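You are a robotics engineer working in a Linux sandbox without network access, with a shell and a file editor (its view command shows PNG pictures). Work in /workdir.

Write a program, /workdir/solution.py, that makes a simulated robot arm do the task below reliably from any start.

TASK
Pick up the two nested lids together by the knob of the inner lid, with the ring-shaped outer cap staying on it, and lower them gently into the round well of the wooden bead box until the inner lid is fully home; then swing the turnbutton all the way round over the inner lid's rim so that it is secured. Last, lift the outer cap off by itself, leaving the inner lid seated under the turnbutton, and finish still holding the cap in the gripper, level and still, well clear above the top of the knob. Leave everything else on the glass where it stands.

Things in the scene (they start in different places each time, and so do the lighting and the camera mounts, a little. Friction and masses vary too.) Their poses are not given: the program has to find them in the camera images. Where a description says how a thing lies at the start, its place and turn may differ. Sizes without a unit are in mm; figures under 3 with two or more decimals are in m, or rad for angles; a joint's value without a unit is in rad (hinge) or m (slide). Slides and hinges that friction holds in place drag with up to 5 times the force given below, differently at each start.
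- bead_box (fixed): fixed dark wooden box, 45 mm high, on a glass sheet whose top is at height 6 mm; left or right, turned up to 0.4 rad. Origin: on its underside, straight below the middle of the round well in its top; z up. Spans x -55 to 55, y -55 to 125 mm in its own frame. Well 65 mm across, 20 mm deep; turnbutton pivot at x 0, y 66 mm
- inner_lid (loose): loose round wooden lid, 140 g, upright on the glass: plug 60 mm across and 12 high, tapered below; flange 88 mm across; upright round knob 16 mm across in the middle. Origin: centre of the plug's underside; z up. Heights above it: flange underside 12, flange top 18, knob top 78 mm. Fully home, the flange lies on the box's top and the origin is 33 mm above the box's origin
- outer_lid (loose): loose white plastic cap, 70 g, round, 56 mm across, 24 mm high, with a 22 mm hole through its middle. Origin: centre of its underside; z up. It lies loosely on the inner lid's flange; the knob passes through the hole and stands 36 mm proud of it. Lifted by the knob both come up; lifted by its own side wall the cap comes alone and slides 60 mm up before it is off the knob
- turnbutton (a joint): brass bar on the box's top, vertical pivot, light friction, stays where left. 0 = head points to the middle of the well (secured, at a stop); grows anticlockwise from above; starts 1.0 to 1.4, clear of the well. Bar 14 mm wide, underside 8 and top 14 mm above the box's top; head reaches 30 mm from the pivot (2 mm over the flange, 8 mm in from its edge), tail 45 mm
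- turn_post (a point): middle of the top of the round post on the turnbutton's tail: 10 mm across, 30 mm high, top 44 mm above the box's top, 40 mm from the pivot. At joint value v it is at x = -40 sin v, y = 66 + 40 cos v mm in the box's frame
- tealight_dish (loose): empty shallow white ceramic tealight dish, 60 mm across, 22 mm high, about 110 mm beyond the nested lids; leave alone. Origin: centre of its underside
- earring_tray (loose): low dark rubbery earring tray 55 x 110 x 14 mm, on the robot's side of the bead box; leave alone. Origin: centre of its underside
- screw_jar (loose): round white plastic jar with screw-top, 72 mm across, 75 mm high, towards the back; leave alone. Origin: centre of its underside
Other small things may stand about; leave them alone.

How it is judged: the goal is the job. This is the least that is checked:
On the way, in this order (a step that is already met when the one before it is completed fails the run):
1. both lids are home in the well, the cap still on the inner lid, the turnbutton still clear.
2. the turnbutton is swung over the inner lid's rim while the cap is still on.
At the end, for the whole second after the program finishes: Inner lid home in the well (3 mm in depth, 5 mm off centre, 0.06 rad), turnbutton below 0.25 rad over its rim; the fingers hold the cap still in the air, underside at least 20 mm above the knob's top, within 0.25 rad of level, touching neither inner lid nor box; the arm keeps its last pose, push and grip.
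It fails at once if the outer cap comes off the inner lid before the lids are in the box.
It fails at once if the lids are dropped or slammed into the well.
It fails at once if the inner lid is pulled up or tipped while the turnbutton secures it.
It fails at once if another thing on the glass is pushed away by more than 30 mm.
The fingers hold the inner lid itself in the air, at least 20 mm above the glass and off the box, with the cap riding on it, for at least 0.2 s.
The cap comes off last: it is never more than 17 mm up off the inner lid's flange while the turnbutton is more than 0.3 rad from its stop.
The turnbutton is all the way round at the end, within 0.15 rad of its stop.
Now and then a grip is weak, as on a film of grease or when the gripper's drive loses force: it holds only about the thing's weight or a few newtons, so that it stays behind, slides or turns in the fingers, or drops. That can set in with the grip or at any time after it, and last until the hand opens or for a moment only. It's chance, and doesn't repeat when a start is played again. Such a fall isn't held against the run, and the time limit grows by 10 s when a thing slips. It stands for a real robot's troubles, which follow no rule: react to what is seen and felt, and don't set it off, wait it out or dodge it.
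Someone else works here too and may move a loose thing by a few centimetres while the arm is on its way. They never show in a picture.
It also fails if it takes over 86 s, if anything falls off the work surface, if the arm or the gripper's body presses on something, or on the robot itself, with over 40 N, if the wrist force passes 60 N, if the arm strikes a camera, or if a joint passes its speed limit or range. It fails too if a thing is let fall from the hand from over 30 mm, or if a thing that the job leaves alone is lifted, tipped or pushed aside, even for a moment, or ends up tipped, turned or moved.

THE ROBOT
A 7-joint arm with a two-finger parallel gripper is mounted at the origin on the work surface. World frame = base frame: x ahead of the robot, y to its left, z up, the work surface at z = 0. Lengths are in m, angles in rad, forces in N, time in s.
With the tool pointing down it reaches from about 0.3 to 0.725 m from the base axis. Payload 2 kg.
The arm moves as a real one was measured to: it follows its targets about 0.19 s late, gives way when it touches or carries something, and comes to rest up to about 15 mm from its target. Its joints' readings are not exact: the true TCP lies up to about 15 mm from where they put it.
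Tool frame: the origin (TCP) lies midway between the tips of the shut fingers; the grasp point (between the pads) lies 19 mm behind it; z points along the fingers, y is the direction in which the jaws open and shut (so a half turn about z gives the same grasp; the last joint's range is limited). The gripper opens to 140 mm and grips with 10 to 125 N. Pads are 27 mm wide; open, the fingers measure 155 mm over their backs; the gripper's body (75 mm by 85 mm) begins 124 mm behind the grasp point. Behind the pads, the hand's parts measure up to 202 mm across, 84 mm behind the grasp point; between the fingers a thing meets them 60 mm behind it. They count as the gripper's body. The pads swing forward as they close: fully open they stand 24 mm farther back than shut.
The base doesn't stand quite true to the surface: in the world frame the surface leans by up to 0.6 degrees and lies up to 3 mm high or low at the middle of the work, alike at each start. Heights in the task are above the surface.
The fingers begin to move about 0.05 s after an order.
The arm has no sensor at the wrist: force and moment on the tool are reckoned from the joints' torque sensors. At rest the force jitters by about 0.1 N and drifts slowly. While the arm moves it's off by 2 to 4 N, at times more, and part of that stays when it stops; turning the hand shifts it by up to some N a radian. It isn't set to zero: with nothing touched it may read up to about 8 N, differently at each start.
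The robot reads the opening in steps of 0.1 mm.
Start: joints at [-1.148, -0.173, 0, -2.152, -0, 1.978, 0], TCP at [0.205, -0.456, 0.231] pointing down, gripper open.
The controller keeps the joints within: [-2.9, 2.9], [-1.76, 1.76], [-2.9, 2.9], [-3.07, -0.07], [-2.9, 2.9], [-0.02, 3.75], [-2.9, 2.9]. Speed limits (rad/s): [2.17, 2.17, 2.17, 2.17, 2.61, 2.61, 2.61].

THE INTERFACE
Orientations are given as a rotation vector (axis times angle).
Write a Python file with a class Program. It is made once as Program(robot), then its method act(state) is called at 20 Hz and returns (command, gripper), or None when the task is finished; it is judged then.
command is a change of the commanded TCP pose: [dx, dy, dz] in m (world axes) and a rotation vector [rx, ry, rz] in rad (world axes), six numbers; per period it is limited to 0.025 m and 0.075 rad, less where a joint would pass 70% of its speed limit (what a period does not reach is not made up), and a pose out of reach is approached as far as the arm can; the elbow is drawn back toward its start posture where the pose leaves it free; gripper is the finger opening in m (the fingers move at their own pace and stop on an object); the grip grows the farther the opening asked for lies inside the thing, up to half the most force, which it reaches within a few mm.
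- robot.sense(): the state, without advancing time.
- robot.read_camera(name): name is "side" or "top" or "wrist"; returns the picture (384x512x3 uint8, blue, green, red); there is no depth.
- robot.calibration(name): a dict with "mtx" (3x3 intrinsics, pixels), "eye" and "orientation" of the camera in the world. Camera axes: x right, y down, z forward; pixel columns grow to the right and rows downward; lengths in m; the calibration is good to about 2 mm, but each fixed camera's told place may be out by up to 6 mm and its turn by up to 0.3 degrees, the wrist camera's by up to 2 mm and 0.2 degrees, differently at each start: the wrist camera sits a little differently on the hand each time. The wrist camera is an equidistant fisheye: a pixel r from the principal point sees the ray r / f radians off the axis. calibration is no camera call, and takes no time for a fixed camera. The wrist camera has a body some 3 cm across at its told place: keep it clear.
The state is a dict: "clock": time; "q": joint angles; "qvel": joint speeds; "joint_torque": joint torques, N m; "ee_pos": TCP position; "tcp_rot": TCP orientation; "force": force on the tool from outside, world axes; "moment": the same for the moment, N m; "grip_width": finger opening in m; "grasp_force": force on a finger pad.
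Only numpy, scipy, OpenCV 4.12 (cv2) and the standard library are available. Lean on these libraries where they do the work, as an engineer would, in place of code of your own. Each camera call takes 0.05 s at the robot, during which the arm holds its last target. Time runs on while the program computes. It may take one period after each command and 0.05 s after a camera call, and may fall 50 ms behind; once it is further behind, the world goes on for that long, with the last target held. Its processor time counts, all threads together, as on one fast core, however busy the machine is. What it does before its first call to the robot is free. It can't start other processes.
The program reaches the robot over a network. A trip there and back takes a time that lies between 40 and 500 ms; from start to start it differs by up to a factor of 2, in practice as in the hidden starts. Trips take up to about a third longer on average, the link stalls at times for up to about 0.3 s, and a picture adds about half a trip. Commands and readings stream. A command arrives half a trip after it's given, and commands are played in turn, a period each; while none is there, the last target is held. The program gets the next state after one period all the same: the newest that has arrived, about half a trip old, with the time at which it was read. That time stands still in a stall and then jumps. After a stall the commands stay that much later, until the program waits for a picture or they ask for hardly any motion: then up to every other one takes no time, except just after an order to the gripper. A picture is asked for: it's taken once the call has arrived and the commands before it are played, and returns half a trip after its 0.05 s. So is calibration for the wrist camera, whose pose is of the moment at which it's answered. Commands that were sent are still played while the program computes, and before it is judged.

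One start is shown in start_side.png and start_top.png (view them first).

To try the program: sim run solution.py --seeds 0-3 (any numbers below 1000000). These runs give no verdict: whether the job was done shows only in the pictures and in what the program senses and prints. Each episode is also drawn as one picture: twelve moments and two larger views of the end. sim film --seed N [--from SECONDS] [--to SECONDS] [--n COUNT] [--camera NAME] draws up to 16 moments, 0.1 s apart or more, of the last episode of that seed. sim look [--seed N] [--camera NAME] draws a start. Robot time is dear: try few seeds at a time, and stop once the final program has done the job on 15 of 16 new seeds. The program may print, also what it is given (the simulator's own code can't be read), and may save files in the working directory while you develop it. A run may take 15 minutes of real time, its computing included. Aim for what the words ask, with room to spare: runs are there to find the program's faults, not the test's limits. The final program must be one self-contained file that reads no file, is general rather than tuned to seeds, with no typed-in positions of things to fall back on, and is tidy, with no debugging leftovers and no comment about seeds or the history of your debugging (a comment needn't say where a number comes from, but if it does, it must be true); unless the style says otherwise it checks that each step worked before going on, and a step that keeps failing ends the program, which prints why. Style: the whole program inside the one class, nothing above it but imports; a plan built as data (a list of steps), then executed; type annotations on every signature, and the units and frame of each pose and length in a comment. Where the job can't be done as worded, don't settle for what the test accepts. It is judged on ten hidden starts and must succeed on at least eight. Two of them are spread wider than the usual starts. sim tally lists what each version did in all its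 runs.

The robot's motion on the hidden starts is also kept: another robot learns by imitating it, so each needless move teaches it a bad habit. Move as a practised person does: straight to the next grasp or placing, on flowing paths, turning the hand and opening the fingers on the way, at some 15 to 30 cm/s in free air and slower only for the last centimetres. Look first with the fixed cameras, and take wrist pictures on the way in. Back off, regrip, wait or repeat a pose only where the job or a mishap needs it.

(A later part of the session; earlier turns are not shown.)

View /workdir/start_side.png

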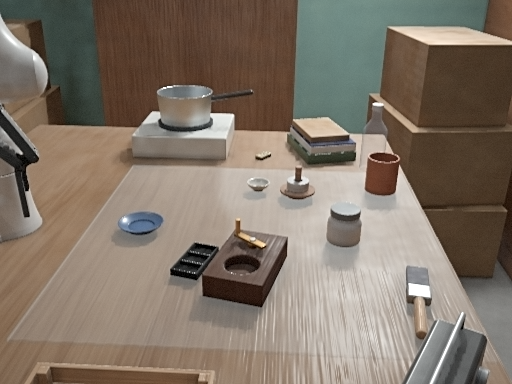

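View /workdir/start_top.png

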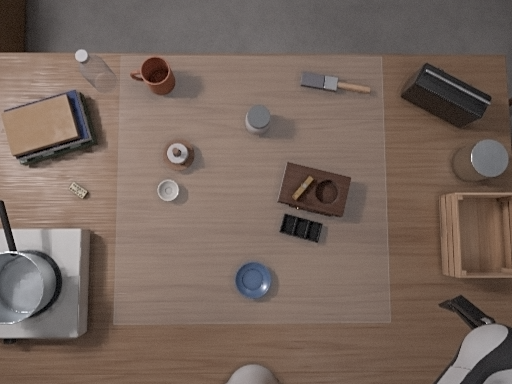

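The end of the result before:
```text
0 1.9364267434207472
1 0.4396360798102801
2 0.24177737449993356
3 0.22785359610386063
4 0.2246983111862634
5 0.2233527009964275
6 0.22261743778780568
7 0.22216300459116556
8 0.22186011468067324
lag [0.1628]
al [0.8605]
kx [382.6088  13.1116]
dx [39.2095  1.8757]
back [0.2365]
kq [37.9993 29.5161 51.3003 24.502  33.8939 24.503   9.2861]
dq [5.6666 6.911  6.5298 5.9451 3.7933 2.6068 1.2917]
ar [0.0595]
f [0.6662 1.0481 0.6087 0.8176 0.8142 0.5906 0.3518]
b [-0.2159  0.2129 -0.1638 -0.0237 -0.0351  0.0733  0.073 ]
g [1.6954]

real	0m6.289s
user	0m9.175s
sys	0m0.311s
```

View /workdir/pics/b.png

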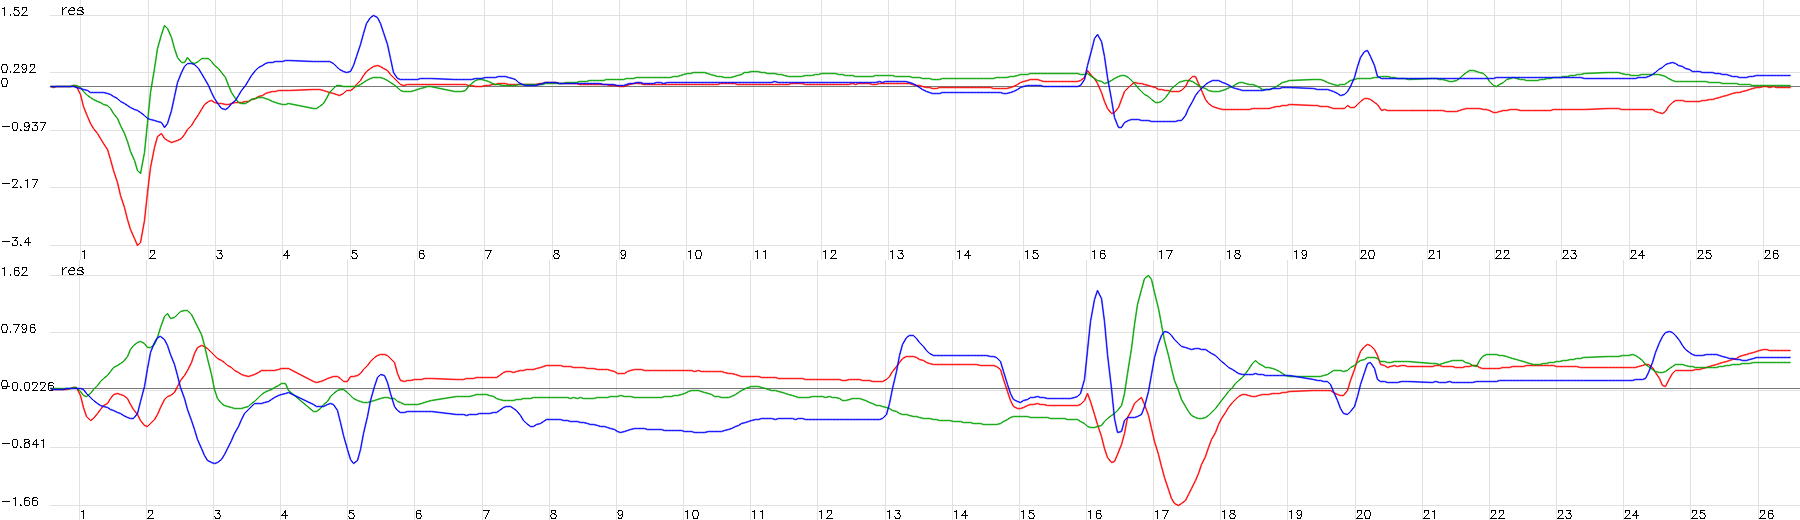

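```bash
cd /workdir/dev; python3 -c "
from common import *
ims=[]
for f in sorted(glob.glob('../d/p1_*')):
    log,pics=pickle.load(open(f,'rb'))
    ims+=[pics[3][1][150:270,205:325],pics[6][1][130:250,215:335],pics[5][1][130:250,230:350]]
cv2.imwrite('../pics/a.png',cv2.resize(grid(ims,3),None,fx=5.5,fy=5.5,interpolation=cv2.INTER_NEAREST))
"
```

View /workdir/pics/a.png

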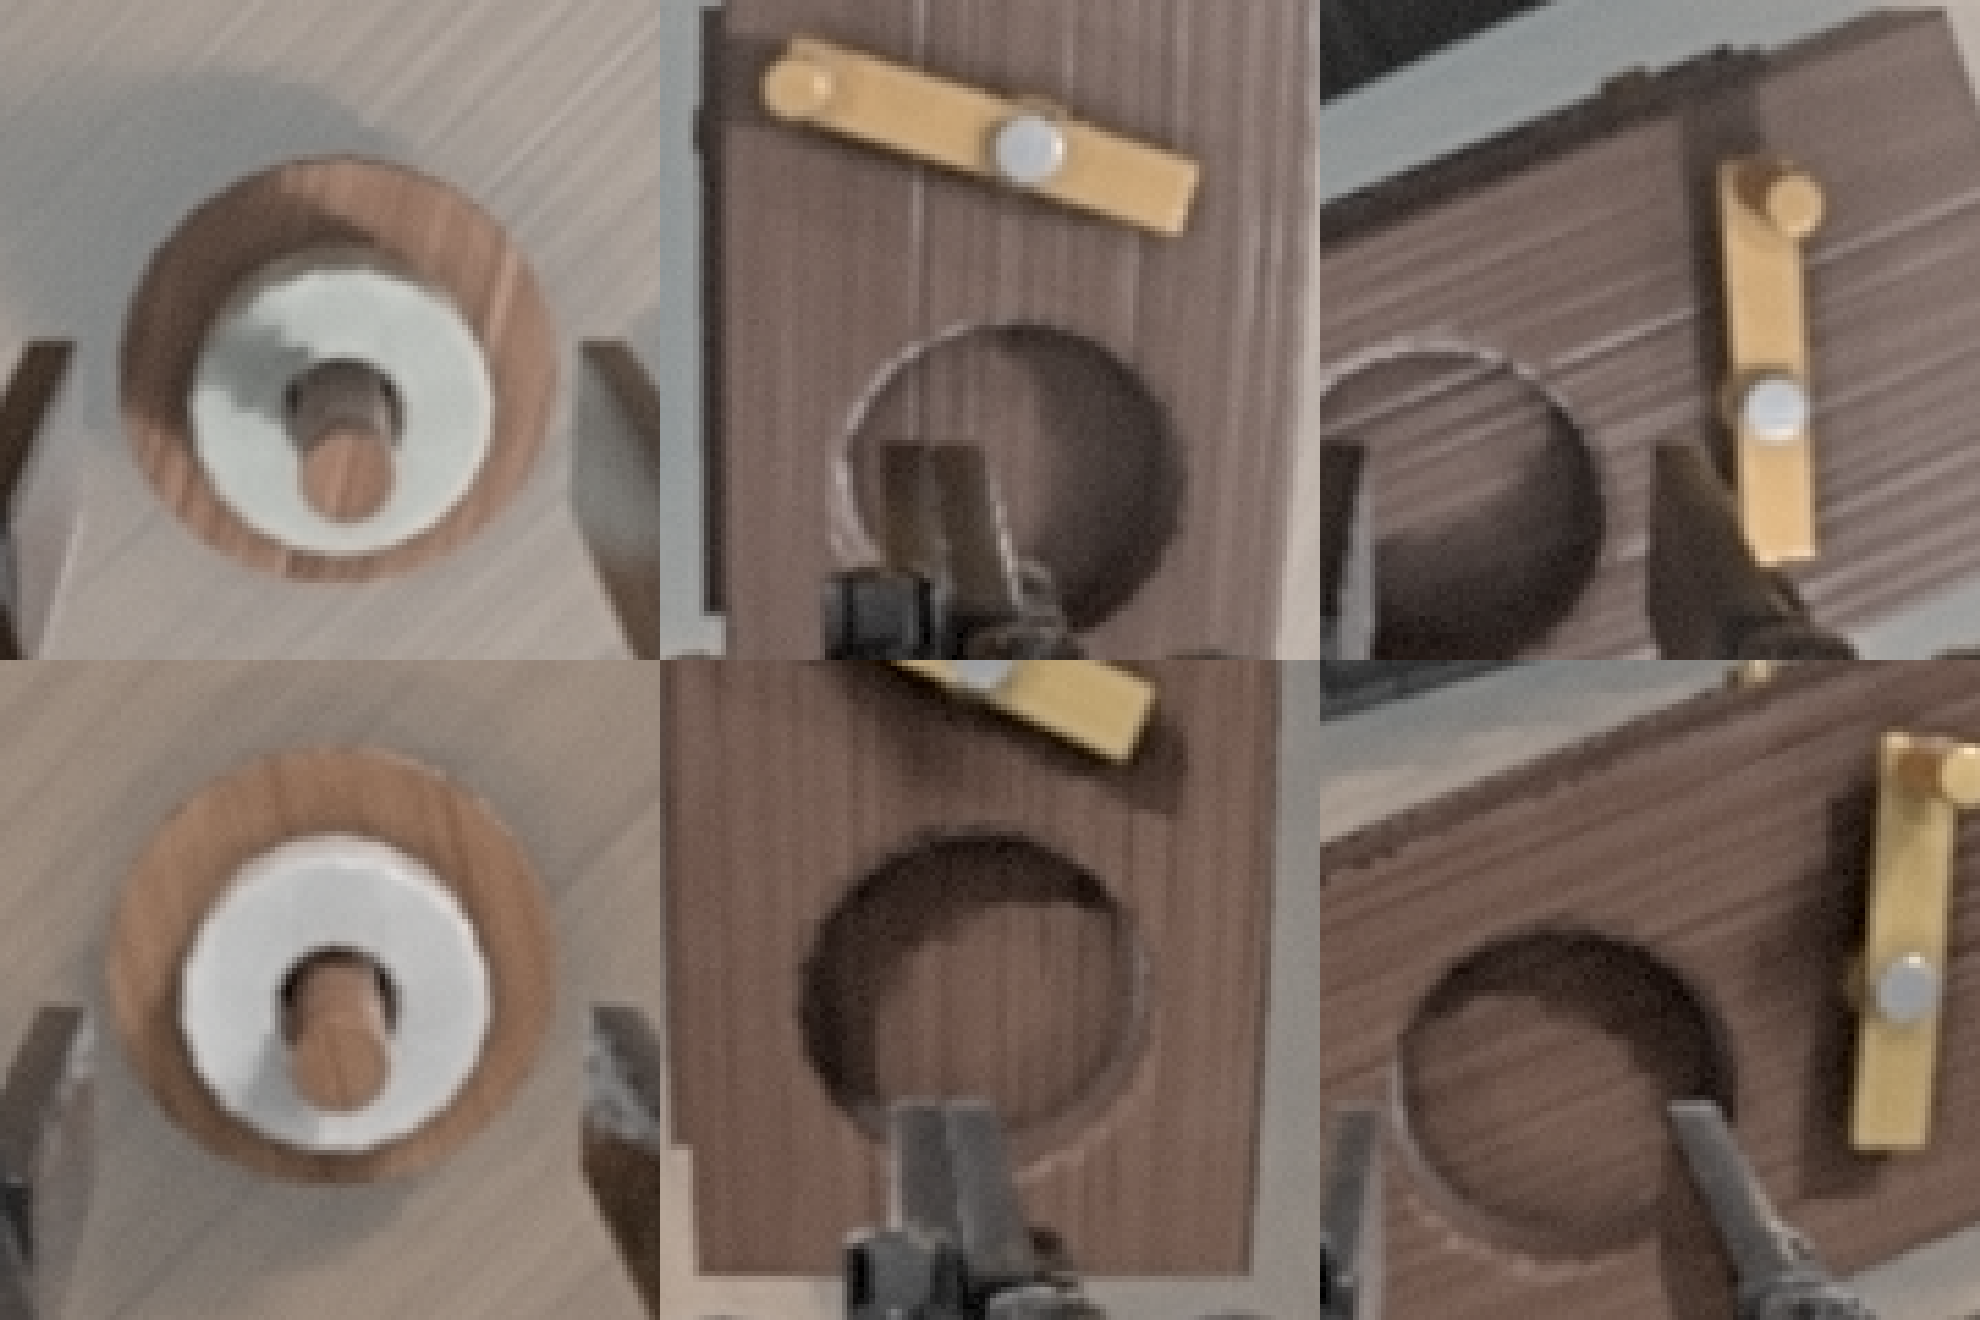

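```bash
cd /workdir; cat > solution.py <<'E'
"""Seat two nested lids in the bead box, secure the turnbutton and lift the cap off."""
from collections import Counter, deque
from types import SimpleNamespace
from typing import Any, Callable, Generator, Optional, Sequence

import cv2
import numpy as np
from scipy.interpolate import BSpline
from scipy.ndimage import maximum_filter, uniform_filter1d
from scipy.spatial.transform import Rotation


class Program:
    """Finds the things with the top camera, refines them from the wrist, and runs a plan.

    Lengths are in m, angles in rad, forces in N, times in s. "World" is the base frame as the
    joint readings give it; wrist pictures are placed by the same readings, so their error cancels.
      lid pose: [x, y, z of its origin (world), tilt about world x, y, cap offset x, y (lid frame)]
      box pose: [x, y, z of the well's mouth (world), tilt about world x, y, yaw, turnbutton angle]
    The box frame used here has its origin in the middle of the well's mouth.
    """

    # A motion yields one command a period and returns None, or the reason why it failed.
    Motion = Generator[np.ndarray, None, Optional[str]]

    PERIOD = 0.05                       # s
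    MAX_FAILURES = 4                    # of any one step
    UP = np.array([0.0, 0.0, 1.0])      # world

    # The box: m, box frame, except GLASS_Z and BOX_TOP_Z (world heights).
    GLASS_Z, BOX_TOP_Z, BOX_HEIGHT = 0.006, 0.051, 0.045
    BOX_X, BOX_Y = 0.055, (-0.055, 0.125)
    DRAWER_Y = (-0.042, 0.102)          # a drawer front breaks the outline of the -x side here
    PIVOT_Y, POST_ARM, POST_TOP = 0.066, 0.040, 0.044
    BAR_HALF, BAR_HEAD, BAR_TAIL, BAR_TOP = 0.007, 0.030, 0.045, 0.014

    # The lids: m, radii and heights in the inner lid's frame.
    FLANGE_R, FLANGE_Z = 0.044, (0.012, 0.018)
    CAP_R, CAP_Z = 0.028, (0.018, 0.042)
    KNOB_R, KNOB_TOP = 0.008, 0.078

    # Where the TCP goes: m.
    KNOB_GRIP_Z = 0.052                 # lid frame
    CAP_GRIP_Z = 0.0225                 # lid frame
    POST_GRIP_Z = 0.026                 # box frame
    LOOK_CLEARANCE = 0.032              # above the knob's top, for the picture on the way in
    WELL_CLEARANCE = 0.035              # plug above the box's top, for the picture of the box
    CARRY_Z = 0.125                     # world height of the plug in mid-carry, clear of the post
    CAP_CLEARANCE = 0.042               # cap's underside above the knob's top at the end
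    HAND_SKEW = 0.3                     # rad, jaws against the box's x axis at the well
    SQUEEZE = 0.006                     # m, how far inside a thing the opening is asked for
    CRUISE = 0.28                       # m/s
    ACCELERATION = 0.6                  # m/s^2
    TURN_RATE = 0.9                     # rad/s

    # The arm: modified DH rows (a in m, d in m, twist in quarter turns), last joint to TCP in m.
    LINKS = ((0, 0.333, 0), (0, 0, -1), (0, 0.316, 1), (0.0825, 0, 1),
             (-0.0825, 0.384, -1), (0, 0, 1), (0.088, 0, 1))
    TOOL_LENGTH = 0.3509
    # Its servo, fitted to recorded motion: springs and dampers at the joints and at a point
    # SERVO_POINT m behind the TCP (SI units), joint friction and bias in N m, sag in N.
    JOINT_SPRING = np.array([38.0, 29.5, 51.0, 24.5, 34.0, 24.5, 9.3])
    JOINT_DAMPER = np.array([5.7, 6.9, 6.5, 5.9, 3.8, 2.6, 1.3])
    HAND_SPRING = np.repeat([383.0, 13.1], 3)
    HAND_DAMPER = np.repeat([39.0, 1.9], 3)
    SERVO_POINT = 0.237
    FRICTION = np.array([0.67, 1.05, 0.61, 0.82, 0.81, 0.59, 0.35])
    BIAS = np.array([-0.22, 0.21, -0.16, -0.02, -0.04, 0.07, 0.07])
    SAG = 1.7
    SERVO_LAG = 0.12                    # s, the lag that all directions are evened out to
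    ELBOW_RETURN = 0.039                # share of joint 3's angle drawn back each period
    LIDS_WEIGHT, CAP_WEIGHT = 2.1, 0.7  # N

    def __init__(self, robot: Any) -> None:
        self.robot = robot
        self.state = robot.sense()
        # Poses of the TCP (m, world): where it should be, and the target the controller holds.
        self.position = np.array(self.state["ee_pos"])
        self.rotation = Rotation.from_rotvec(self.state["tcp_rot"])
        self.target = (self.position.copy(), self.rotation)
        self.joints = np.array(self.state["q"])         # rad, the posture that goes with it
        self.friction_side = np.zeros(7)                # -1..1, the way each joint last moved
        self.trim = np.zeros(6)                         # m and rad, world: integrated error
        self.recent = deque(maxlen=20)                  # (clock, position, rotation) asked for
        self.load = 0.0                                 # N, weight in the hand
        self.opening = 0.14                             # m
        self.held_width = 0.0                           # m, of the thing in the hand, or 0
        self.lid = np.zeros(7)                          # lid pose
        self.box = np.zeros(7)                          # box pose
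        self.lid_in_hand = (np.zeros(3), -self.UP)      # origin (m) and axis, tool frame

        wrist = robot.calibration("wrist")
        to_tool = self.rotation.inv()
        self.wrist_mtx = np.array(wrist["mtx"])
        self.wrist_eye = to_tool.apply(wrist["eye"] - self.position)    # m, tool frame
        self.wrist_rotation = to_tool * Rotation.from_rotvec(wrist["orientation"])

        self.plan = [
            # name, action, the step to go on from if it fails
            ("survey", self._survey, "survey"),
            ("reach lids", self._reach_lids, "reach lids"),
            ("grip knob", self._grip_knob, "reach lids"),
            ("carry", self._carry, "reach lids"),
            ("seat", self._seat, "carry"),
            ("release", self._release, "reach lids"),
            ("swing", self._swing, "swing"),
            ("reach cap", self._reach_cap, "swing"),
            ("grip cap", self._grip_cap, "reach cap"),
            ("lift cap", self._lift_cap, "reach cap"),
        ]
        self.commands = self._execute()

    def act(self, state: dict) -> Optional[tuple[np.ndarray, float]]:
        self.state = state
        command = next(self.commands, None)
        return None if command is None else (command, self.opening)

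    def _execute(self) -> Motion:
        names = [name for name, _, _ in self.plan]
        failures: Counter = Counter()
        index = 0
        while index < len(self.plan):
            name, action, fallback = self.plan[index]
            trouble = yield from action()
            if trouble is None:
                index += 1
                continue
            failures[name] += 1
            print(f"{self.state['clock']:.1f} s, {name}: {trouble}")
            if failures[name] >= self.MAX_FAILURES:
                print(f"Giving up: '{name}' keeps failing ({trouble}).")
                return trouble
            index = names.index(fallback)
        print("Done: lid seated and secured, cap held above the knob.")
        return None

    # ------------------------------------------------------------------ steps

    def _survey(self) -> Motion:
        """Find the box and the lids from above, before moving."""
        yield from ()
        view = self._look("top")
        middle = np.array([0.52, 0.0])      # m, world: middle of the arm's work area
        reach = (0.30, 0.48)                # m, half its extent
        box = self._find_box(view, np.r_[middle, self.BOX_TOP_Z], reach, np.arange(-0.7, 0.71, 0.1))
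        lid = self._find_lid(view, middle, reach, [self.GLASS_Z])
        if box is None or lid is None:
            return "the top camera shows no " + ("box" if box is None else "lids")
        self.box, self.lid = box, lid
        return None

    def _reach_lids(self) -> Motion:
        """Come in above the knob and measure the lids, which may have been moved meanwhile."""
        self._let_go(0.07)
        hand = self._hand(self.HAND_SKEW)
        for _ in range(2):
            hover = self.lid[:3] + self.UP * (self.KNOB_TOP + self.LOOK_CLEARANCE)
            hover += hand.apply([0.015, 0.0, 0.0])
            height = max(hover[2], self.position[2])
            via = [np.r_[self.position[:2], height],
                   np.r_[0.85 * hover[:2] + 0.15 * self.position[:2], (height + hover[2]) / 2]]
            trouble = yield from self._move(via + [hover], hand)
            if trouble:
                return trouble
            lid = self._find_lid(self._look("wrist"), self.lid[:2], (0.10, 0.10), [self.lid[2]])
            if lid is None:
                return "the wrist camera shows no lids"
            shift = np.linalg.norm(lid[:2] - self.lid[:2])
            self.lid = lid
            if shift < 0.04:
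                break
        return None

    def _grip_knob(self) -> Motion:
        """Slide the fingers down round the knob and close them."""
        grip = self._place(self.lid, [0.0, 0.0, self.KNOB_GRIP_Z])
        above = self._place(self.lid, [0.0, 0.0, self.KNOB_TOP + 0.012])
        self.opening = 0.05
        trouble = yield from self._move([above, (above + grip) / 2, grip],
                                        self._hand(self.HAND_SKEW), speed=0.15, force_limit=9.0)
        return trouble or (yield from self._grip(2 * self.KNOB_R))

    def _carry(self) -> Motion:
        """Bring the lids over the well, then measure the box and how the lids sit in the hand."""
        self.load = self.LIDS_WEIGHT
        hover = self.box[:3] + self.UP * (self.WELL_CLEARANCE + self.KNOB_GRIP_Z)
        start = self.position
        top = self.CARRY_Z + self.KNOB_GRIP_Z
        via = [np.r_[start[:2], top - 0.03], np.r_[start[:2], top],
               np.r_[(start[:2] + hover[:2]) / 2, top], np.r_[hover[:2], top]]
        trouble = yield from self._move(via + [hover], self._hand(self.HAND_SKEW))
        if trouble:
            return trouble
        view = self._look("wrist")
        guess = np.r_[view.tcp + view.tool.apply([0.0, 0.0, self.KNOB_GRIP_Z]), np.zeros(4)]
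        lid = self._fit_lid(view, guess)
        if lid is None:
            return "the lids are not seen in the hand"
        self._hide_lid(view, lid)
        box = self._find_box(view, self.box[:3], (0.04, 0.04), [self.box[5]])
        if box is None:
            return "the wrist camera shows no box"
        to_tool = view.tool.inv()
        self.lid_in_hand = (to_tool.apply(lid[:3] - view.tcp),
                            to_tool.apply(self._turn(lid)[:, 2]))
        self.lid, self.box = lid, box
        return None

    def _seat(self) -> Motion:
        """Lower the plug into the well until the flange bears on the box."""
        hand = self._hand(self.HAND_SKEW)
        home = self.box[:3] - self.UP * self.FLANGE_Z[0] - hand.apply(self.lid_in_hand[0])
        press = 0.007                       # m, asked for beyond the seat
        path = [home + self.UP * height for height in (0.036, 0.026, 0.012, -press)]
        trouble = yield from self._move(path, hand, speed=0.10, creep=(0.026, 0.03), force_limit=12.0)
        trouble = trouble or (yield from self._settle())
        if trouble:
            return trouble
        short = self.state["ee_pos"][2] - home[2]
        return f"the lid stopped {1000 * short:.0f} mm above its seat" if short > 0.006 else None

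    def _release(self) -> Motion:
        """Open the fingers and check that the lid is home."""
        self._let_go(0.042)
        yield from self._hold(2)
        if not self._measure_at_well():
            return "the lids are not seen at the well"
        return self._not_home()

    def _swing(self) -> Motion:
        """Slide out past the knob, take the post between the fingers and lead it to the stop."""
        angle = self.box[6]
        hand = self._hand(max(angle - self.HAND_SKEW, self.HAND_SKEW))
        post = self._post(angle)
        via = [self.position + self.rotation.apply([-0.025, 0.0, 0.0]),
               self.position + self.rotation.apply([-0.045, 0.0, 0.0]),
               post + hand.apply([0.022, 0.0, 0.0])]
        trouble = yield from self._move(via + [post], hand, speed=0.15, force_limit=10.0)
        if trouble:
            return trouble
        self.opening = 0.014
        arc = [self._post(v) for v in np.linspace(angle, -0.16, 9)[1:]]
        trouble = yield from self._move(arc, self._hand(self.HAND_SKEW), speed=0.08,
                                        creep=(0.012, 0.03), force_limit=15.0, free=False)
        return trouble or (yield from self._settle())

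    def _reach_cap(self) -> Motion:
        """Slide back with the fingers either side of the cap, and check the turnbutton."""
        self._let_go(0.09)
        grip = self._place(self.lid, [0.0, 0.0, self.CAP_GRIP_Z])
        level = np.r_[grip[:2], self.position[2]]
        via = [(self.position + level) / 2, 0.1 * self.position + 0.9 * level]
        trouble = yield from self._move(via + [grip], self._hand(self.HAND_SKEW), speed=0.15,
                                        force_limit=10.0)
        if trouble:
            return trouble
        if not self._measure_at_well():
            return "the lids are not seen at the well"
        if self.box[6] > 0.09:
            return f"the turnbutton is {self.box[6]:.2f} rad from its stop"
        return self._not_home()

    def _grip_cap(self) -> Motion:
        """Centre the jaws on the knob and close them on the cap's side wall."""
        grip = self._place(self.lid, [0.0, 0.0, self.CAP_GRIP_Z])
        self.opening = 0.068
        yield from self._move([grip], self.rotation, speed=0.03)
        return (yield from self._grip(2 * self.CAP_R))

    def _lift_cap(self) -> Motion:
        """Draw the cap up with its hole centred on the knob, and check that it has come."""
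        self.load = self.CAP_WEIGHT
        along = self.rotation.apply([1.0, 0.0, 0.0])
        line = self.position - along * (along[:2] @ self.lid[5:7])
        rise = self.KNOB_TOP - self.CAP_Z[0] + self.CAP_CLEARANCE
        path = [line + self.UP * height for height in (0.004, 0.012, 0.03, rise)]
        trouble = yield from self._move(path, self.rotation, speed=0.07, force_limit=12.0)
        trouble = trouble or (yield from self._settle())
        if trouble:
            return trouble
        view = self._look("wrist")
        guess = np.r_[view.tcp - self.UP * self.CAP_GRIP_Z, np.zeros(4)]
        cap = self._fit_lid(view, guess, cap_only=True)
        if cap is None:
            return "the cap is not seen in the hand"
        return self._lost_grip()

    # ------------------------------------------------------------------ parts of steps

    def _grip(self, width: float) -> Motion:
        """Close on a thing `width` m across and check that the fingers have stopped on it."""
        self.opening = width - self.SQUEEZE
        widths = {}
        for _ in range(40):
            yield from self._hold(1)
            widths[self.state["clock"]] = self.state["grip_width"]
            last = list(widths.values())[-2:]
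            if len(widths) > 3 and np.ptp(last) < 0.0004 and last[-1] < width + 0.004:
                break
        if abs(self.state["grip_width"] - width) > 0.0035:
            return f"the fingers closed to {1000 * self.state['grip_width']:.0f} mm"
        self.held_width = width
        return None

    def _lost_grip(self) -> Optional[str]:
        if self.state["grip_width"] < self.held_width - 0.004:
            return "it slipped out of the fingers"
        return None

    def _let_go(self, opening: float) -> None:
        """Open to `opening` m, and stop pushing on whatever the hand rests against."""
        self.opening, self.held_width, self.load = opening, 0.0, 0.0
        self.position = np.array(self.state["ee_pos"])
        self.recent.clear()

    def _measure_at_well(self) -> bool:
        """Update both poses from one wrist picture of the lids in the well."""
        view = self._look("wrist")
        guess = np.r_[self.box[:3] - self.UP * self.FLANGE_Z[0], self.box[3:5], 0.0, 0.0]
        lid = self._fit_lid(view, guess)
        if lid is None:
            return False
        self._hide_lid(view, lid)
        box = self._fit_box(view, self.box)
        if box is None:
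            return False
        self.lid, self.box = lid, box
        return True

    def _not_home(self) -> Optional[str]:
        off = self.lid[:3] + self.UP * self.FLANGE_Z[0] - self.box[:3]      # m, world
        if np.hypot(*off[:2]) > 0.0055 or off[2] > 0.007:
            return f"the lid is not home: off by {np.round(1000 * off)} mm"
        return None

    def _hand(self, skew: float) -> Rotation:
        """Tool orientation (world): pointing down, jaws `skew` rad from the box's x axis."""
        return Rotation.from_euler("xz", [np.pi, self.box[5] - np.pi / 2 + skew])

    def _post(self, angle: float) -> np.ndarray:
        """Where the TCP holds the post (m, world) with the turnbutton at `angle`."""
        local = [-self.POST_ARM * np.sin(angle), self.PIVOT_Y + self.POST_ARM * np.cos(angle), 0.0]
        return (self.box[:3] + Rotation.from_euler("z", self.box[5]).apply(local)
                + self.UP * self.POST_GRIP_Z)

    # ------------------------------------------------------------------ motion

    def _move(self, points: Sequence[np.ndarray], rotation: Rotation, speed: float = CRUISE,
              creep: tuple[float, float] = (0.0, CRUISE), force_limit: float = 18.0,
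              free: bool = True) -> Motion:
        """Follow a spline with these control points (m, world), turning to `rotation` on the way.

        `creep` is a last stretch (m) and its speed (m/s). `free` is False if the hand is guided
        by what it moves. The move stops at a knock above `force_limit` N or a lost grip.
        """
        control = np.vstack([self.position, *points])
        degree = min(3, len(points))
        knots = np.r_[[0] * degree, np.linspace(0, 1, len(control) - degree + 1), [1] * degree]
        path = BSpline(knots, control, degree)(np.linspace(0, 1, 200))
        start, turn = self.rotation, (rotation * self.rotation.inv()).as_rotvec()
        steps = np.linalg.norm(np.diff(path, axis=0), axis=1) + 1e-8
        arc = np.r_[0.0, np.cumsum(steps)]

        bend = np.linalg.norm(np.diff(np.diff(path, axis=0) / steps[:, None], axis=0), axis=1)
        limit = np.sqrt(1.5 * self.ACCELERATION * steps[1:] / (bend + 1e-9))
        limit = np.minimum(np.r_[0.0, limit, 0.0], np.where(arc[-1] - arc < creep[0], creep[1], speed))
        gaps = 2 * self.ACCELERATION * np.abs(arc[:, None] - arc)
        pace = np.sqrt((limit ** 2 + gaps).min(axis=1))
        times = np.r_[0.0, np.cumsum(2 * steps / (pace[1:] + pace[:-1]))]
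        times *= max(1.0, 1.5 * np.linalg.norm(turn) / self.TURN_RATE / times[-1])
        ticks = np.arange(0.0, times[-1] + 2 * self.PERIOD, self.PERIOD) - self.PERIOD / 2
        travel = uniform_filter1d(np.interp(ticks, times, arc), 3, mode="nearest")
        travel[-1] = arc[-1]

        rest_force = np.array(self.state["force"])
        tick, last = 0.0, len(ticks) - 1
        while tick < last:
            before = self.joints
            tick = min(last, tick + self._time_scale(path, arc, travel, tick))
            along = np.interp(tick, np.arange(last + 1), travel)
            share = tick / last
            self.position = np.array([np.interp(along, arc, axis) for axis in path.T])
            self.rotation = Rotation.from_rotvec(turn * share ** 2 * (3 - 2 * share)) * start
            yield self._command(correct=free)
            knock = np.linalg.norm(self.state["force"] - rest_force)
            if knock > force_limit:
                self.position = np.array(self.state["ee_pos"])
                return f"the hand met {knock:.0f} N"
            if self._lost_grip():
                return self._lost_grip()
        return None

    def _time_scale(self, path: np.ndarray, arc: np.ndarray, travel: np.ndarray, tick: float) -> float:
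        """The share of a period's travel that keeps every joint below 1.2 rad/s."""
        along = np.interp(tick + 1, np.arange(len(travel)), travel)
        step = np.array([np.interp(along, arc, axis) for axis in path.T]) - self.position
        joint_step = np.linalg.pinv(self._kinematics(self.joints)[2])[:, :3] @ step
        return float(np.clip(1.2 * self.PERIOD / (np.abs(joint_step).max() + 1e-9), 0.2, 1.0))

    def _hold(self, periods: int, correct: bool = True) -> Motion:
        for _ in range(periods):
            yield self._command(correct)
        return None

    def _settle(self) -> Motion:
        """Let the arm, which follows late, catch up and stop."""
        since, before = self.state["clock"], self.state
        for _ in range(25):
            yield from self._hold(1, correct=False)
            passed = self.state["clock"] - before["clock"]
            moved = np.linalg.norm(self.state["ee_pos"] - before["ee_pos"])
            if self._lost_grip() or (self.state["clock"] > since + 0.12 and moved < 0.005 * passed):
                break
            before = self.state
        return self._lost_grip()

    def _command(self, correct: bool) -> np.ndarray:
        """This period's change of target: the wanted pose plus what the soft servo needs for it."""
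        if correct:
            self._update_trim()
        self.recent.append((self.state["clock"], self.position, self.rotation))
        position = self.position + self.trim[:3]
        rotation = Rotation.from_rotvec(self.trim[3:]) * self.rotation

        tcp, tool, jacobian = self._kinematics(self.joints)
        inverse = jacobian.T @ np.linalg.inv(jacobian @ jacobian.T + 1e-5 * np.eye(6))
        step = inverse @ np.r_[position - tcp, (rotation * tool.inv()).as_rotvec()]
        step -= (np.eye(7) - inverse @ jacobian)[:, 2] * self.ELBOW_RETURN * self.joints[2]
        self.joints = self.joints + step
        self.friction_side = np.clip(self.friction_side + step / 0.001, -1.0, 1.0)

        servo = jacobian.copy()
        servo[:3] -= self.SERVO_POINT * np.cross(jacobian[3:].T, tool.apply(self.UP)).T
        spring = np.diag(self.JOINT_SPRING) + servo.T * self.HAND_SPRING @ servo
        damper = np.diag(self.JOINT_DAMPER) + servo.T * self.HAND_DAMPER @ servo
        torque = (0.9 * self.FRICTION * self.friction_side - self.BIAS
                  + (self.SAG + self.load) * jacobian[2]
                  + (damper - self.SERVO_LAG * spring) @ step / self.PERIOD)
        lead = jacobian @ np.linalg.solve(spring, torque)

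        change = np.r_[position + lead[:3] - self.target[0],
                       (Rotation.from_rotvec(lead[3:]) * rotation * self.target[1].inv()).as_rotvec()]
        # Keep inside the controller's limits, so that its target stays known.
        change /= max(1.0, np.linalg.norm(change[:3]) / 0.024, np.linalg.norm(change[3:]) / 0.072,
                      np.abs(inverse @ change).max() / 0.069)
        self.target = (self.target[0] + change[:3], Rotation.from_rotvec(change[3:]) * self.target[1])
        return change

    def _update_trim(self) -> None:
        """Integrate the TCP's distance from its recent path, which the link's delay doesn't affect."""
        now = self.state["clock"]
        if len(self.recent) < 2 or now <= self.recent[-1][0] or now - self.recent[0][0] < 0.3:
            return
        clocks, positions, rotations = zip(*self.recent)
        turns = Rotation.concatenate(rotations) * Rotation.from_rotvec(self.state["tcp_rot"]).inv()
        errors = np.c_[np.array(positions) - self.state["ee_pos"], turns.as_rotvec()]
        moments = now - np.linspace(0.2, 0.6, 41)
        errors = np.stack([np.interp(moments, clocks, column) for column in errors.T], axis=1)
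        metric = np.repeat([1.0, 0.1], 3)   # 1 rad counts as 0.1 m
        error = errors[np.linalg.norm(errors * metric, axis=1).argmin()]
        speed = np.linalg.norm((errors[0] - errors[-1]) * metric) / 0.4
        gain = 1.3 * self.PERIOD / (1 + (speed / 0.08) ** 2)
        bound = np.repeat([0.012, 0.04], 3)
        self.trim = np.clip(self.trim + gain * error, -bound, bound)

    def _kinematics(self, joints: np.ndarray) -> tuple[np.ndarray, Rotation, np.ndarray]:
        """TCP position (m), orientation and 6 x 7 Jacobian, all in the world."""
        frame, frames = np.eye(4), []
        for (a, d, twist), angle in zip(self.LINKS, joints):
            c, s, flat = np.cos(angle), np.sin(angle), 1 - abs(twist)
            frame = frame @ np.array([[c, -s, 0, a], [s * flat, c * flat, -twist, -d * twist],
                                      [s * twist, c * twist, flat, d * flat], [0, 0, 0, 1]])
            frames.append(frame)
        axes, origins = np.array(frames)[:, :3, 2], np.array(frames)[:, :3, 3]
        tcp = origins[-1] + self.TOOL_LENGTH * axes[-1]
        return tcp, Rotation.from_matrix(frame[:3, :3]), np.c_[np.cross(axes, tcp - origins), axes].T

    # ------------------------------------------------------------------ cameras

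    def _look(self, camera: str) -> SimpleNamespace:
        """A picture as brightness and redness, its camera (world), and the pixels not hidden."""
        before = self.state
        picture = self.robot.read_camera(camera).astype(np.float32)
        mix = np.float32([[1 / 3, 1 / 3, 1 / 3], [-0.8, -0.3, 1.0]])
        view = SimpleNamespace(colour=cv2.transform(picture, mix), fisheye=camera == "wrist",
                               clear=np.ones(picture.shape[:2], np.float32))
        if not view.fisheye:
            told = self.robot.calibration(camera)
            view.mtx, view.eye = np.array(told["mtx"]), np.array(told["eye"])
            view.axes = Rotation.from_rotvec(told["orientation"]).as_matrix()
            return view
        # The picture is taken between two readings, while the arm is still coming to rest.
        self.state = after = self.robot.sense()
        joints = 0.15 * np.array(before["q"]) + 0.85 * np.array(after["q"])
        view.tcp, view.tool, _ = self._kinematics(joints)
        view.mtx, view.eye = self.wrist_mtx, view.tcp + view.tool.apply(self.wrist_eye)
        view.axes = (view.tool * self.wrist_rotation).as_matrix()
        self._hide_fingers(view, after["grip_width"])
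        return view

    def _project(self, view: SimpleNamespace, points: np.ndarray) -> np.ndarray:
        """Pixels (column, row) of points (m, world)."""
        rays = (points - view.eye) @ view.axes
        if view.fisheye:
            off_axis = np.hypot(rays[..., 0], rays[..., 1]) + 1e-9
            scale = np.arctan2(off_axis, rays[..., 2]) / off_axis
        else:
            scale = 1 / rays[..., 2]
        return rays[..., :2] * scale[..., None] * np.diag(view.mtx)[:2] + view.mtx[:2, 2]

    def _sample(self, image: np.ndarray, pixels: np.ndarray) -> np.ndarray:
        return cv2.remap(image, pixels.astype(np.float32), None, cv2.INTER_LINEAR)

    def _hide(self, view: SimpleNamespace, points: np.ndarray) -> None:
        """Mark the convex outline of these points (m, world) as hidden."""
        pixels = np.round(self._project(view, points)).astype(np.int32)
        cv2.fillConvexPoly(view.clear, cv2.convexHull(pixels), 0.0)

    def _hide_fingers(self, view: SimpleNamespace, width: float) -> None:
        half, tip = width / 2, -0.024 * (width / 0.14) ** 2.3
        # Cross sections of a finger: half thickness, inner y, outer y, z (m, tool frame).
        pad = [(0.015, half - 0.001, half + 0.009, tip + 0.001),
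               (0.015, half - 0.001, half + 0.012, tip - 0.065)]
        linkage = [(0.018, half + 0.002, half + 0.035, tip - 0.060),
                   (0.020, 0.004, 0.075, -0.160)]
        for side in (-1, 1):
            for part in (pad, linkage):
                corners = [(x, side * y, z) for thick, inner, outer, z in part
                           for x in (-thick, thick) for y in (inner, outer)]
                self._hide(view, view.tcp + view.tool.apply(corners))

    def _hide_lid(self, view: SimpleNamespace, lid: np.ndarray) -> None:
        rim = self._circle(self.FLANGE_R + 0.003, self.FLANGE_Z[1], 24)[:, 0]
        self._hide(view, self._place(lid, rim))

    # ------------------------------------------------------------------ finding things

    def _plan_view(self, view: SimpleNamespace, middle: np.ndarray, reach: Sequence[float],
                   height: float) -> tuple[np.ndarray, np.ndarray]:
        """The picture laid flat at a world height, in 3 mm cells `reach` m round `middle`.

        Returns the cells' points (m, world) and [log brightness, relative redness, 1] where seen.
        """
        x, y = (m + 0.003 * np.arange(-int(r / 0.003), int(r / 0.003) + 1) for m, r in zip(middle, reach))
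        points = np.stack(np.broadcast_arrays(x[:, None], y, height), axis=-1)
        pixels = self._project(view, points)
        colour, seen = self._sample(view.colour, pixels), self._sample(view.clear, pixels)
        bright = colour[..., 0] + 5
        return points, np.stack([np.log(bright) * seen, colour[..., 1] / bright * seen, seen], axis=-1)

    def _mean_over(self, layers: np.ndarray, shape: np.ndarray) -> np.ndarray:
        """Mean of the seen cells under a mask, at each cell; NaN where too little is seen."""
        sums = cv2.filter2D(layers, -1, np.float32(shape / shape.sum()))
        return sums[..., :-1] / np.where(sums[..., -1:] > 0.2, sums[..., -1:], np.nan)

    def _find_lid(self, view: SimpleNamespace, middle: np.ndarray, reach: Sequence[float],
                  heights: Sequence[float]) -> Optional[np.ndarray]:
        """Look for a white ring on a wooden disc, standing at one of these world heights."""
        cells = 0.003 * np.arange(-15, 16)
        radius = np.hypot(cells[:, None], cells)
        found = []
        for height in heights:
            points, upper = self._plan_view(view, middle, reach, height + self.CAP_Z[1])
            _, lower = self._plan_view(view, middle, reach, height + self.FLANGE_Z[1])
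            cap = self._mean_over(upper, (radius > 0.014) & (radius < 0.026))
            hole = self._mean_over(upper, radius < 0.009)
            flange = self._mean_over(lower, (radius > 0.032) & (radius < 0.043))
            whiter = np.float32([0.5, -1.5])
            score = np.nan_to_num(np.fmin((cap - flange) @ whiter, (cap - hole) @ whiter * 1.5))
            score *= np.isfinite(cap[..., 0] + flange[..., 0])
            peaks = np.argwhere((score == maximum_filter(score, 11)) & (score > 0.5 * score.max()))
            for cell in sorted(map(tuple, peaks), key=lambda peak: -score[peak])[:3]:
                guess = np.r_[points[cell][:2], height, np.zeros(4)]
                found.append(self._match_lid(view, guess))
        pose, support = max(found, key=lambda match: match[1], default=(None, 0.0))
        return pose if support > 0.5 else None

    def _find_box(self, view: SimpleNamespace, middle: np.ndarray, reach: Sequence[float],
                  yaws: Sequence[float]) -> Optional[np.ndarray]:
        """Look for the box's dark brown outline, its well within `reach` m of `middle` (world)."""
        points, layers = self._plan_view(view, middle[:2], np.add(reach, 0.1 * view.fisheye), middle[2])
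        layers = np.dstack([layers[..., 1] - layers[..., 0], layers[..., 2]])
        near = (np.abs(points[..., :2] - middle[:2]) <= reach).all(axis=-1)
        cells = 0.003 * np.arange(-50, 51)
        best = (-np.inf, None)
        for yaw in yaws:
            x = cells[:, None] * np.cos(yaw) + cells * np.sin(yaw)
            y = cells * np.cos(yaw) - cells[:, None] * np.sin(yaw)
            outside = np.maximum(abs(x) - self.BOX_X, abs(y - np.mean(self.BOX_Y)) - np.ptp(self.BOX_Y) / 2)
            score = (self._mean_over(layers, (outside < 0) & (outside > -0.012))
                     - self._mean_over(layers, (outside > 0) & (outside < 0.012)))[..., 0]
            score = np.nan_to_num(score) * near
            cell = np.unravel_index(score.argmax(), score.shape)
            if score[cell] > best[0]:
                best = (score[cell], np.r_[points[cell], 0.0, 0.0, yaw, 0.0])
        return self._fit_box(view, best[1])

    def _fit_lid(self, view: SimpleNamespace, guess: np.ndarray,
                 cap_only: bool = False) -> Optional[np.ndarray]:
        pose, support = self._match_lid(view, guess, cap_only)
        return pose if support > 0.5 else None

    def _match_lid(self, view: SimpleNamespace, guess: np.ndarray,
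                   cap_only: bool = False) -> tuple[np.ndarray, float]:
        """Fit the outlines of cap, flange and knob; returns the lid pose and its support."""
        eye = (view.eye - guess[:3]) @ self._turn(guess)       # m, lid frame

        def outline(radius: float, heights: Sequence[float], count: int) -> np.ndarray:
            rim = self._circle(radius, heights[1], count)
            rim[rim[:, 0, :2] @ eye[:2] > radius ** 2, :, 2] = heights[0]
            return rim

        cap_top = self._circle(self.CAP_R, self.CAP_Z[1], 48)
        cap_foot = outline(self.CAP_R, self.CAP_Z, 48)
        knob = outline(self.KNOB_R, (0.0, self.KNOB_TOP), 20)
        # Edges, how brightness and redness differ inside them, and whether they go with the cap.
        parts = [(cap_top, (1.0, -0.5), 1), (cap_foot[cap_foot[:, 0, 2] < self.CAP_Z[1]], (0.2, -1.5), 1)]
        if not cap_only:
            parts += [(outline(self.FLANGE_R, self.FLANGE_Z, 72), (0.0, 2.5), 0),
                      (knob[knob[:, 0, 2] > 0], (-1.0, 0.5), 0)]
        edges, contrast, loose = self._join(parts)

        def model(pose: np.ndarray) -> np.ndarray:
            return self._place(pose, edges + loose[:, None, None] * np.r_[pose[5:7], 0.0])

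        depth, tilt, play = (0.02, 0.06, 0.002) if view.fisheye else (0.002, 0.002, 0.0003)
        spread = [0.02, 0.02, depth, tilt, tilt] + [1e-5 if cap_only else play] * 2
        return self._match(view, model, contrast, guess, np.array(spread))

    def _fit_box(self, view: SimpleNamespace, guess: np.ndarray) -> Optional[np.ndarray]:
        """Fit the box's outline, then find the turnbutton's bar on it and fit both."""
        eye = (view.eye - guess[:3]) @ self._turn(guess, guess[5])      # m, box frame
        sides = self._rectangle(self.BOX_X, self.BOX_Y, 0.0, 0.004)
        outward = np.cross(sides[:, 1] - sides[:, 0], self.UP)
        sides[np.sum((eye - sides[:, 0]) * outward, axis=1) > 0, :, 2] = -self.BOX_HEIGHT
        x, y = sides[:, 0, 0], sides[:, 0, 1]
        sides = sides[(x > 0) | (y < self.DRAWER_Y[0]) | (y > self.DRAWER_Y[1])]
        bar = self._rectangle(self.BAR_HALF, (-self.BAR_HEAD, self.BAR_TAIL), self.BAR_TOP, 0.003)
        bar = bar[bar[:, 0, 1] < 0.03]
        edges, contrast, swings = self._join([(sides, (-1.0, 1.0), 0), (bar, (0.7, 0.5), 1)])

        def on_bar(points: np.ndarray, angle: float) -> np.ndarray:
            return points @ Rotation.from_euler("z", angle).as_matrix().T + [0.0, self.PIVOT_Y, 0.0]

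        def model(pose: np.ndarray) -> np.ndarray:
            local = np.where(swings[:, None, None], on_bar(edges, pose[6]), edges)
            return self._place(pose, local, pose[5])

        depth, tilt = (0.012, 0.012) if view.fisheye else (0.002, 0.002)
        spread = np.array([0.02, 0.02, depth, tilt, tilt, 0.05, 0.2])
        pose, _ = self._match(view, model, contrast * (1 - swings[:, None]), guess, spread)
        spine = np.linspace([0.0, -0.025, self.BAR_TOP], [0.0, 0.04, self.BAR_TOP], 20)
        angles = np.arange(-0.1, 1.7, 0.04)
        spines = self._place(pose, np.array([on_bar(spine, angle) for angle in angles]), pose[5])
        brass = self._sample(view.colour, self._project(view, spines)).sum(axis=(1, 2))
        pose[6] = angles[uniform_filter1d(brass, 5).argmax()]
        pose, support = self._match(view, model, contrast, np.r_[guess[:3], 0, 0, guess[5], pose[6]],
                                    spread, start=pose)
        return pose if support > 0.5 else None

    def _match(self, view: SimpleNamespace, model: Callable[[np.ndarray], np.ndarray],
               contrast: np.ndarray, guess: np.ndarray, spread: np.ndarray,
               start: Optional[np.ndarray] = None) -> tuple[np.ndarray, float]:
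        """Pull a model's edges onto the picture's, keeping near `guess` as `spread` allows.

        `model` gives short edge pieces (m, world), running anticlockwise seen from above.
        Returns the pose and its support: the share of the visible pieces that lie on an edge.
        """
        pose = guess if start is None else start
        for reach in (7.0, 4.0, 2.5, 2.0) if view.fisheye and start is None else (3.0, 2.0, 1.5):
            ends = self._project(view, model(pose))
            pixels, tangent = ends[:, 0], ends[:, 1] - ends[:, 0]
            tangent /= np.linalg.norm(tangent, axis=1, keepdims=True)
            normal = np.c_[-tangent[:, 1], tangent[:, 0]]
            offsets = np.arange(-reach - 1.25, reach + 1.3, 0.5)       # pixels, outward
            lines = pixels[:, None] + offsets[:, None] * normal[:, None]
            profile = sum(self._sample(view.colour, lines + k * tangent[:, None]) for k in (-1, 0, 1)) / 3
            visible = (self._sample(view.clear, lines[:, 2:-2]).min(axis=1) > 0.5) & contrast.any(axis=1)
            signal = np.einsum("nkc,nc->nk", profile, contrast) / (profile[..., :1].mean(axis=1) + 20)
            fall, offsets = signal[:, :-3] - signal[:, 3:], offsets[:-3] + 0.75
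            rows = np.arange(len(fall))
            peak = (fall * np.exp(-0.4 * (offsets / reach) ** 2))[:, 1:-1].argmax(axis=1) + 1
            left, top, right = (fall[rows, peak + k] for k in (-1, 0, 1))
            gap = offsets[peak] + np.clip(0.25 * (right - left) / np.maximum(2 * top - left - right, 1e-6), -0.5, 0.5)
            trust = np.clip((top - 0.04) / 0.12, 0.0, 1.0) * visible

            moved = [self._project(view, model(pose + 0.001 * nudge)[:, 0]) for nudge in np.diag(spread)]
            slope = np.einsum("pnc,nc->np", np.array(moved) - pixels, normal) / 0.001
            miss = gap - np.median(gap) * 0
            for scale in (0.7, 0.4, 0.25, 0.25):
                weight = trust / (1 + (miss / (scale * reach)) ** 2) / 0.7 ** 2
                step = np.linalg.solve(slope.T * weight @ slope + np.eye(len(pose)),
                                       slope.T * weight @ gap + (guess - pose) / spread)
                miss = gap - slope @ step
            pose = pose + step * spread
        return pose, np.sum((trust > 0.2) & (np.abs(miss) < 0.9)) / max(visible.sum(), 25)

    # ------------------------------------------------------------------ geometry

    def _turn(self, pose: np.ndarray, yaw: float = 0.0) -> np.ndarray:
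        """Rotation matrix from a thing's frame to the world."""
        return cv2.Rodrigues(np.r_[pose[3:5], 0.0])[0] @ cv2.Rodrigues(self.UP * yaw)[0]

    def _place(self, pose: np.ndarray, points: Any, yaw: float = 0.0) -> np.ndarray:
        """Points (m) from a thing's frame to the world."""
        return np.asarray(points) @ self._turn(pose, yaw).T + pose[:3]

    def _circle(self, radius: float, height: float, count: int) -> np.ndarray:
        """Edge pieces (count x 2 x 3, m) round a level circle."""
        angles = np.linspace(0, 2 * np.pi, count, endpoint=False)[:, None] + [0.0, 0.01]
        return np.stack(np.broadcast_arrays(radius * np.cos(angles), radius * np.sin(angles), height), -1)

    def _rectangle(self, half_x: float, span_y: Sequence[float], height: float,
                   spacing: float) -> np.ndarray:
        """Edge pieces (n x 2 x 3, m) round a level rectangle, leaving out its corners."""
        corners = np.array([[half_x, span_y[0], height], [half_x, span_y[1], height],
                            [-half_x, span_y[1], height], [-half_x, span_y[0], height]])
        pieces = []
        for first, second in zip(corners, np.roll(corners, -1, axis=0)):
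            points = np.linspace(first, second, int(np.linalg.norm(second - first) / spacing) + 1)[1:-1]
            pieces.append(np.stack([points, points + 0.01 * (second - first)], axis=1))
        return np.concatenate(pieces)

    def _join(self, parts: Sequence[tuple]) -> tuple[np.ndarray, np.ndarray, np.ndarray]:
        """Concatenate (edge pieces, contrast, flag) parts, giving each piece its part's values."""
        edges, contrasts, flags = zip(*parts)
        counts = [len(part) for part in edges]
        return np.concatenate(edges), np.repeat(contrasts, counts, axis=0), np.repeat(flags, counts)
E
cat > dev/off.py <<'E'
import sys; sys.path.insert(0,'/workdir')
from common import *
import solution, time
class Fake:
    def __init__(s,st,cal): s.st=st; s.cal=cal
    def sense(s): return s.st
    def calibration(s,n): return s.cal[n]
    def read_camera(s,n): return s.im
class P(solution.Program):
    def _match(s,view,model,contrast,guess,spread,*a,**k):
        pose,sup=super()._match(view,model,contrast,guess,spread,*a,**k)
        s.M.append((s._project(view,model(pose)[:,0]),pose,sup));return pose,sup
def mk(s0=S[0]):
    r=Fake(s0['st'],{n:s0[n][1] for n in ('top','side','wrist')});p=P(r);p.M=[];return p,r
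def draw(im,view,pts,c=None,h=80,k=3):
    c=np.mean(np.vstack(pts),0) if c is None else c
    x0=int(np.clip(c[0]-h,0,512-2*h));y0=int(np.clip(c[1]-h,0,384-2*h))
    o=cv2.resize(im[y0:y0+2*h,x0:x0+2*h],None,fx=k,fy=k,interpolation=cv2.INTER_CUBIC)
    if view is not None:
        m=cv2.resize(view.clear[y0:y0+2*h,x0:x0+2*h],None,fx=k,fy=k,interpolation=0)<.5;o[m,0]=np.minimum(o[m,0].astype(int)+70,255)
    for P_ in pts:
        for u in P_: cv2.circle(o,tuple(np.round(((u-[x0,y0]+.5)*k-.5)*4).astype(int)),4,(0,255,0),-1,16,2)
    return o
E
cat > dev/t1.py <<'E'
from off import *
ims=[]
for s in S:
    p,r=mk(s);r.im=s['top'][0];t=time.process_time();e=list(p._survey());t=time.process_time()-t
    print(p.box,p.lid[:3],np.round([m[2] for m in p.M[1:]],2),round(t,3))
    ims+=[draw(r.im,None,[p.M[1][0]],h=45,k=2),draw(r.im,None,[max(p.M[2:],key=lambda m:m[2])[0]],h=30,k=3)]
cv2.imwrite('../pics/a.png',grid(ims,10))
ims=[]
for f in sorted(glob.glob('../d/p1_*')):
    log,pics=pickle.load(open(f,'rb'));p,r=mk();r.cal['top']=pics[0][2];r.im=pics[0][1];list(p._survey());print('top',p.box,p.lid)
    for tag,im,c,a,b in pics[2:]:
        p.state=a;r.st=b;r.im=im;p.M=[];t=time.process_time();v=p._look('wrist')
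        if tag[0]=='l': x=p._find_lid(v,p.lid[:2],(.1,.1),[.006]);m=max(p.M,key=lambda m:m[2])
        else: x=p._find_box(v,p.box[:3],(.04,.04),[p.box[5]]);m=p.M[-1]
        print(tag,x,np.round([m[2] for m in p.M],2),round(time.process_time()-t,3));ims.append(draw(im,v,[m[0]],h=120,k=2))
cv2.imwrite('../pics/b.png',grid(ims,4))
E
cd dev; python3 t1.py
```

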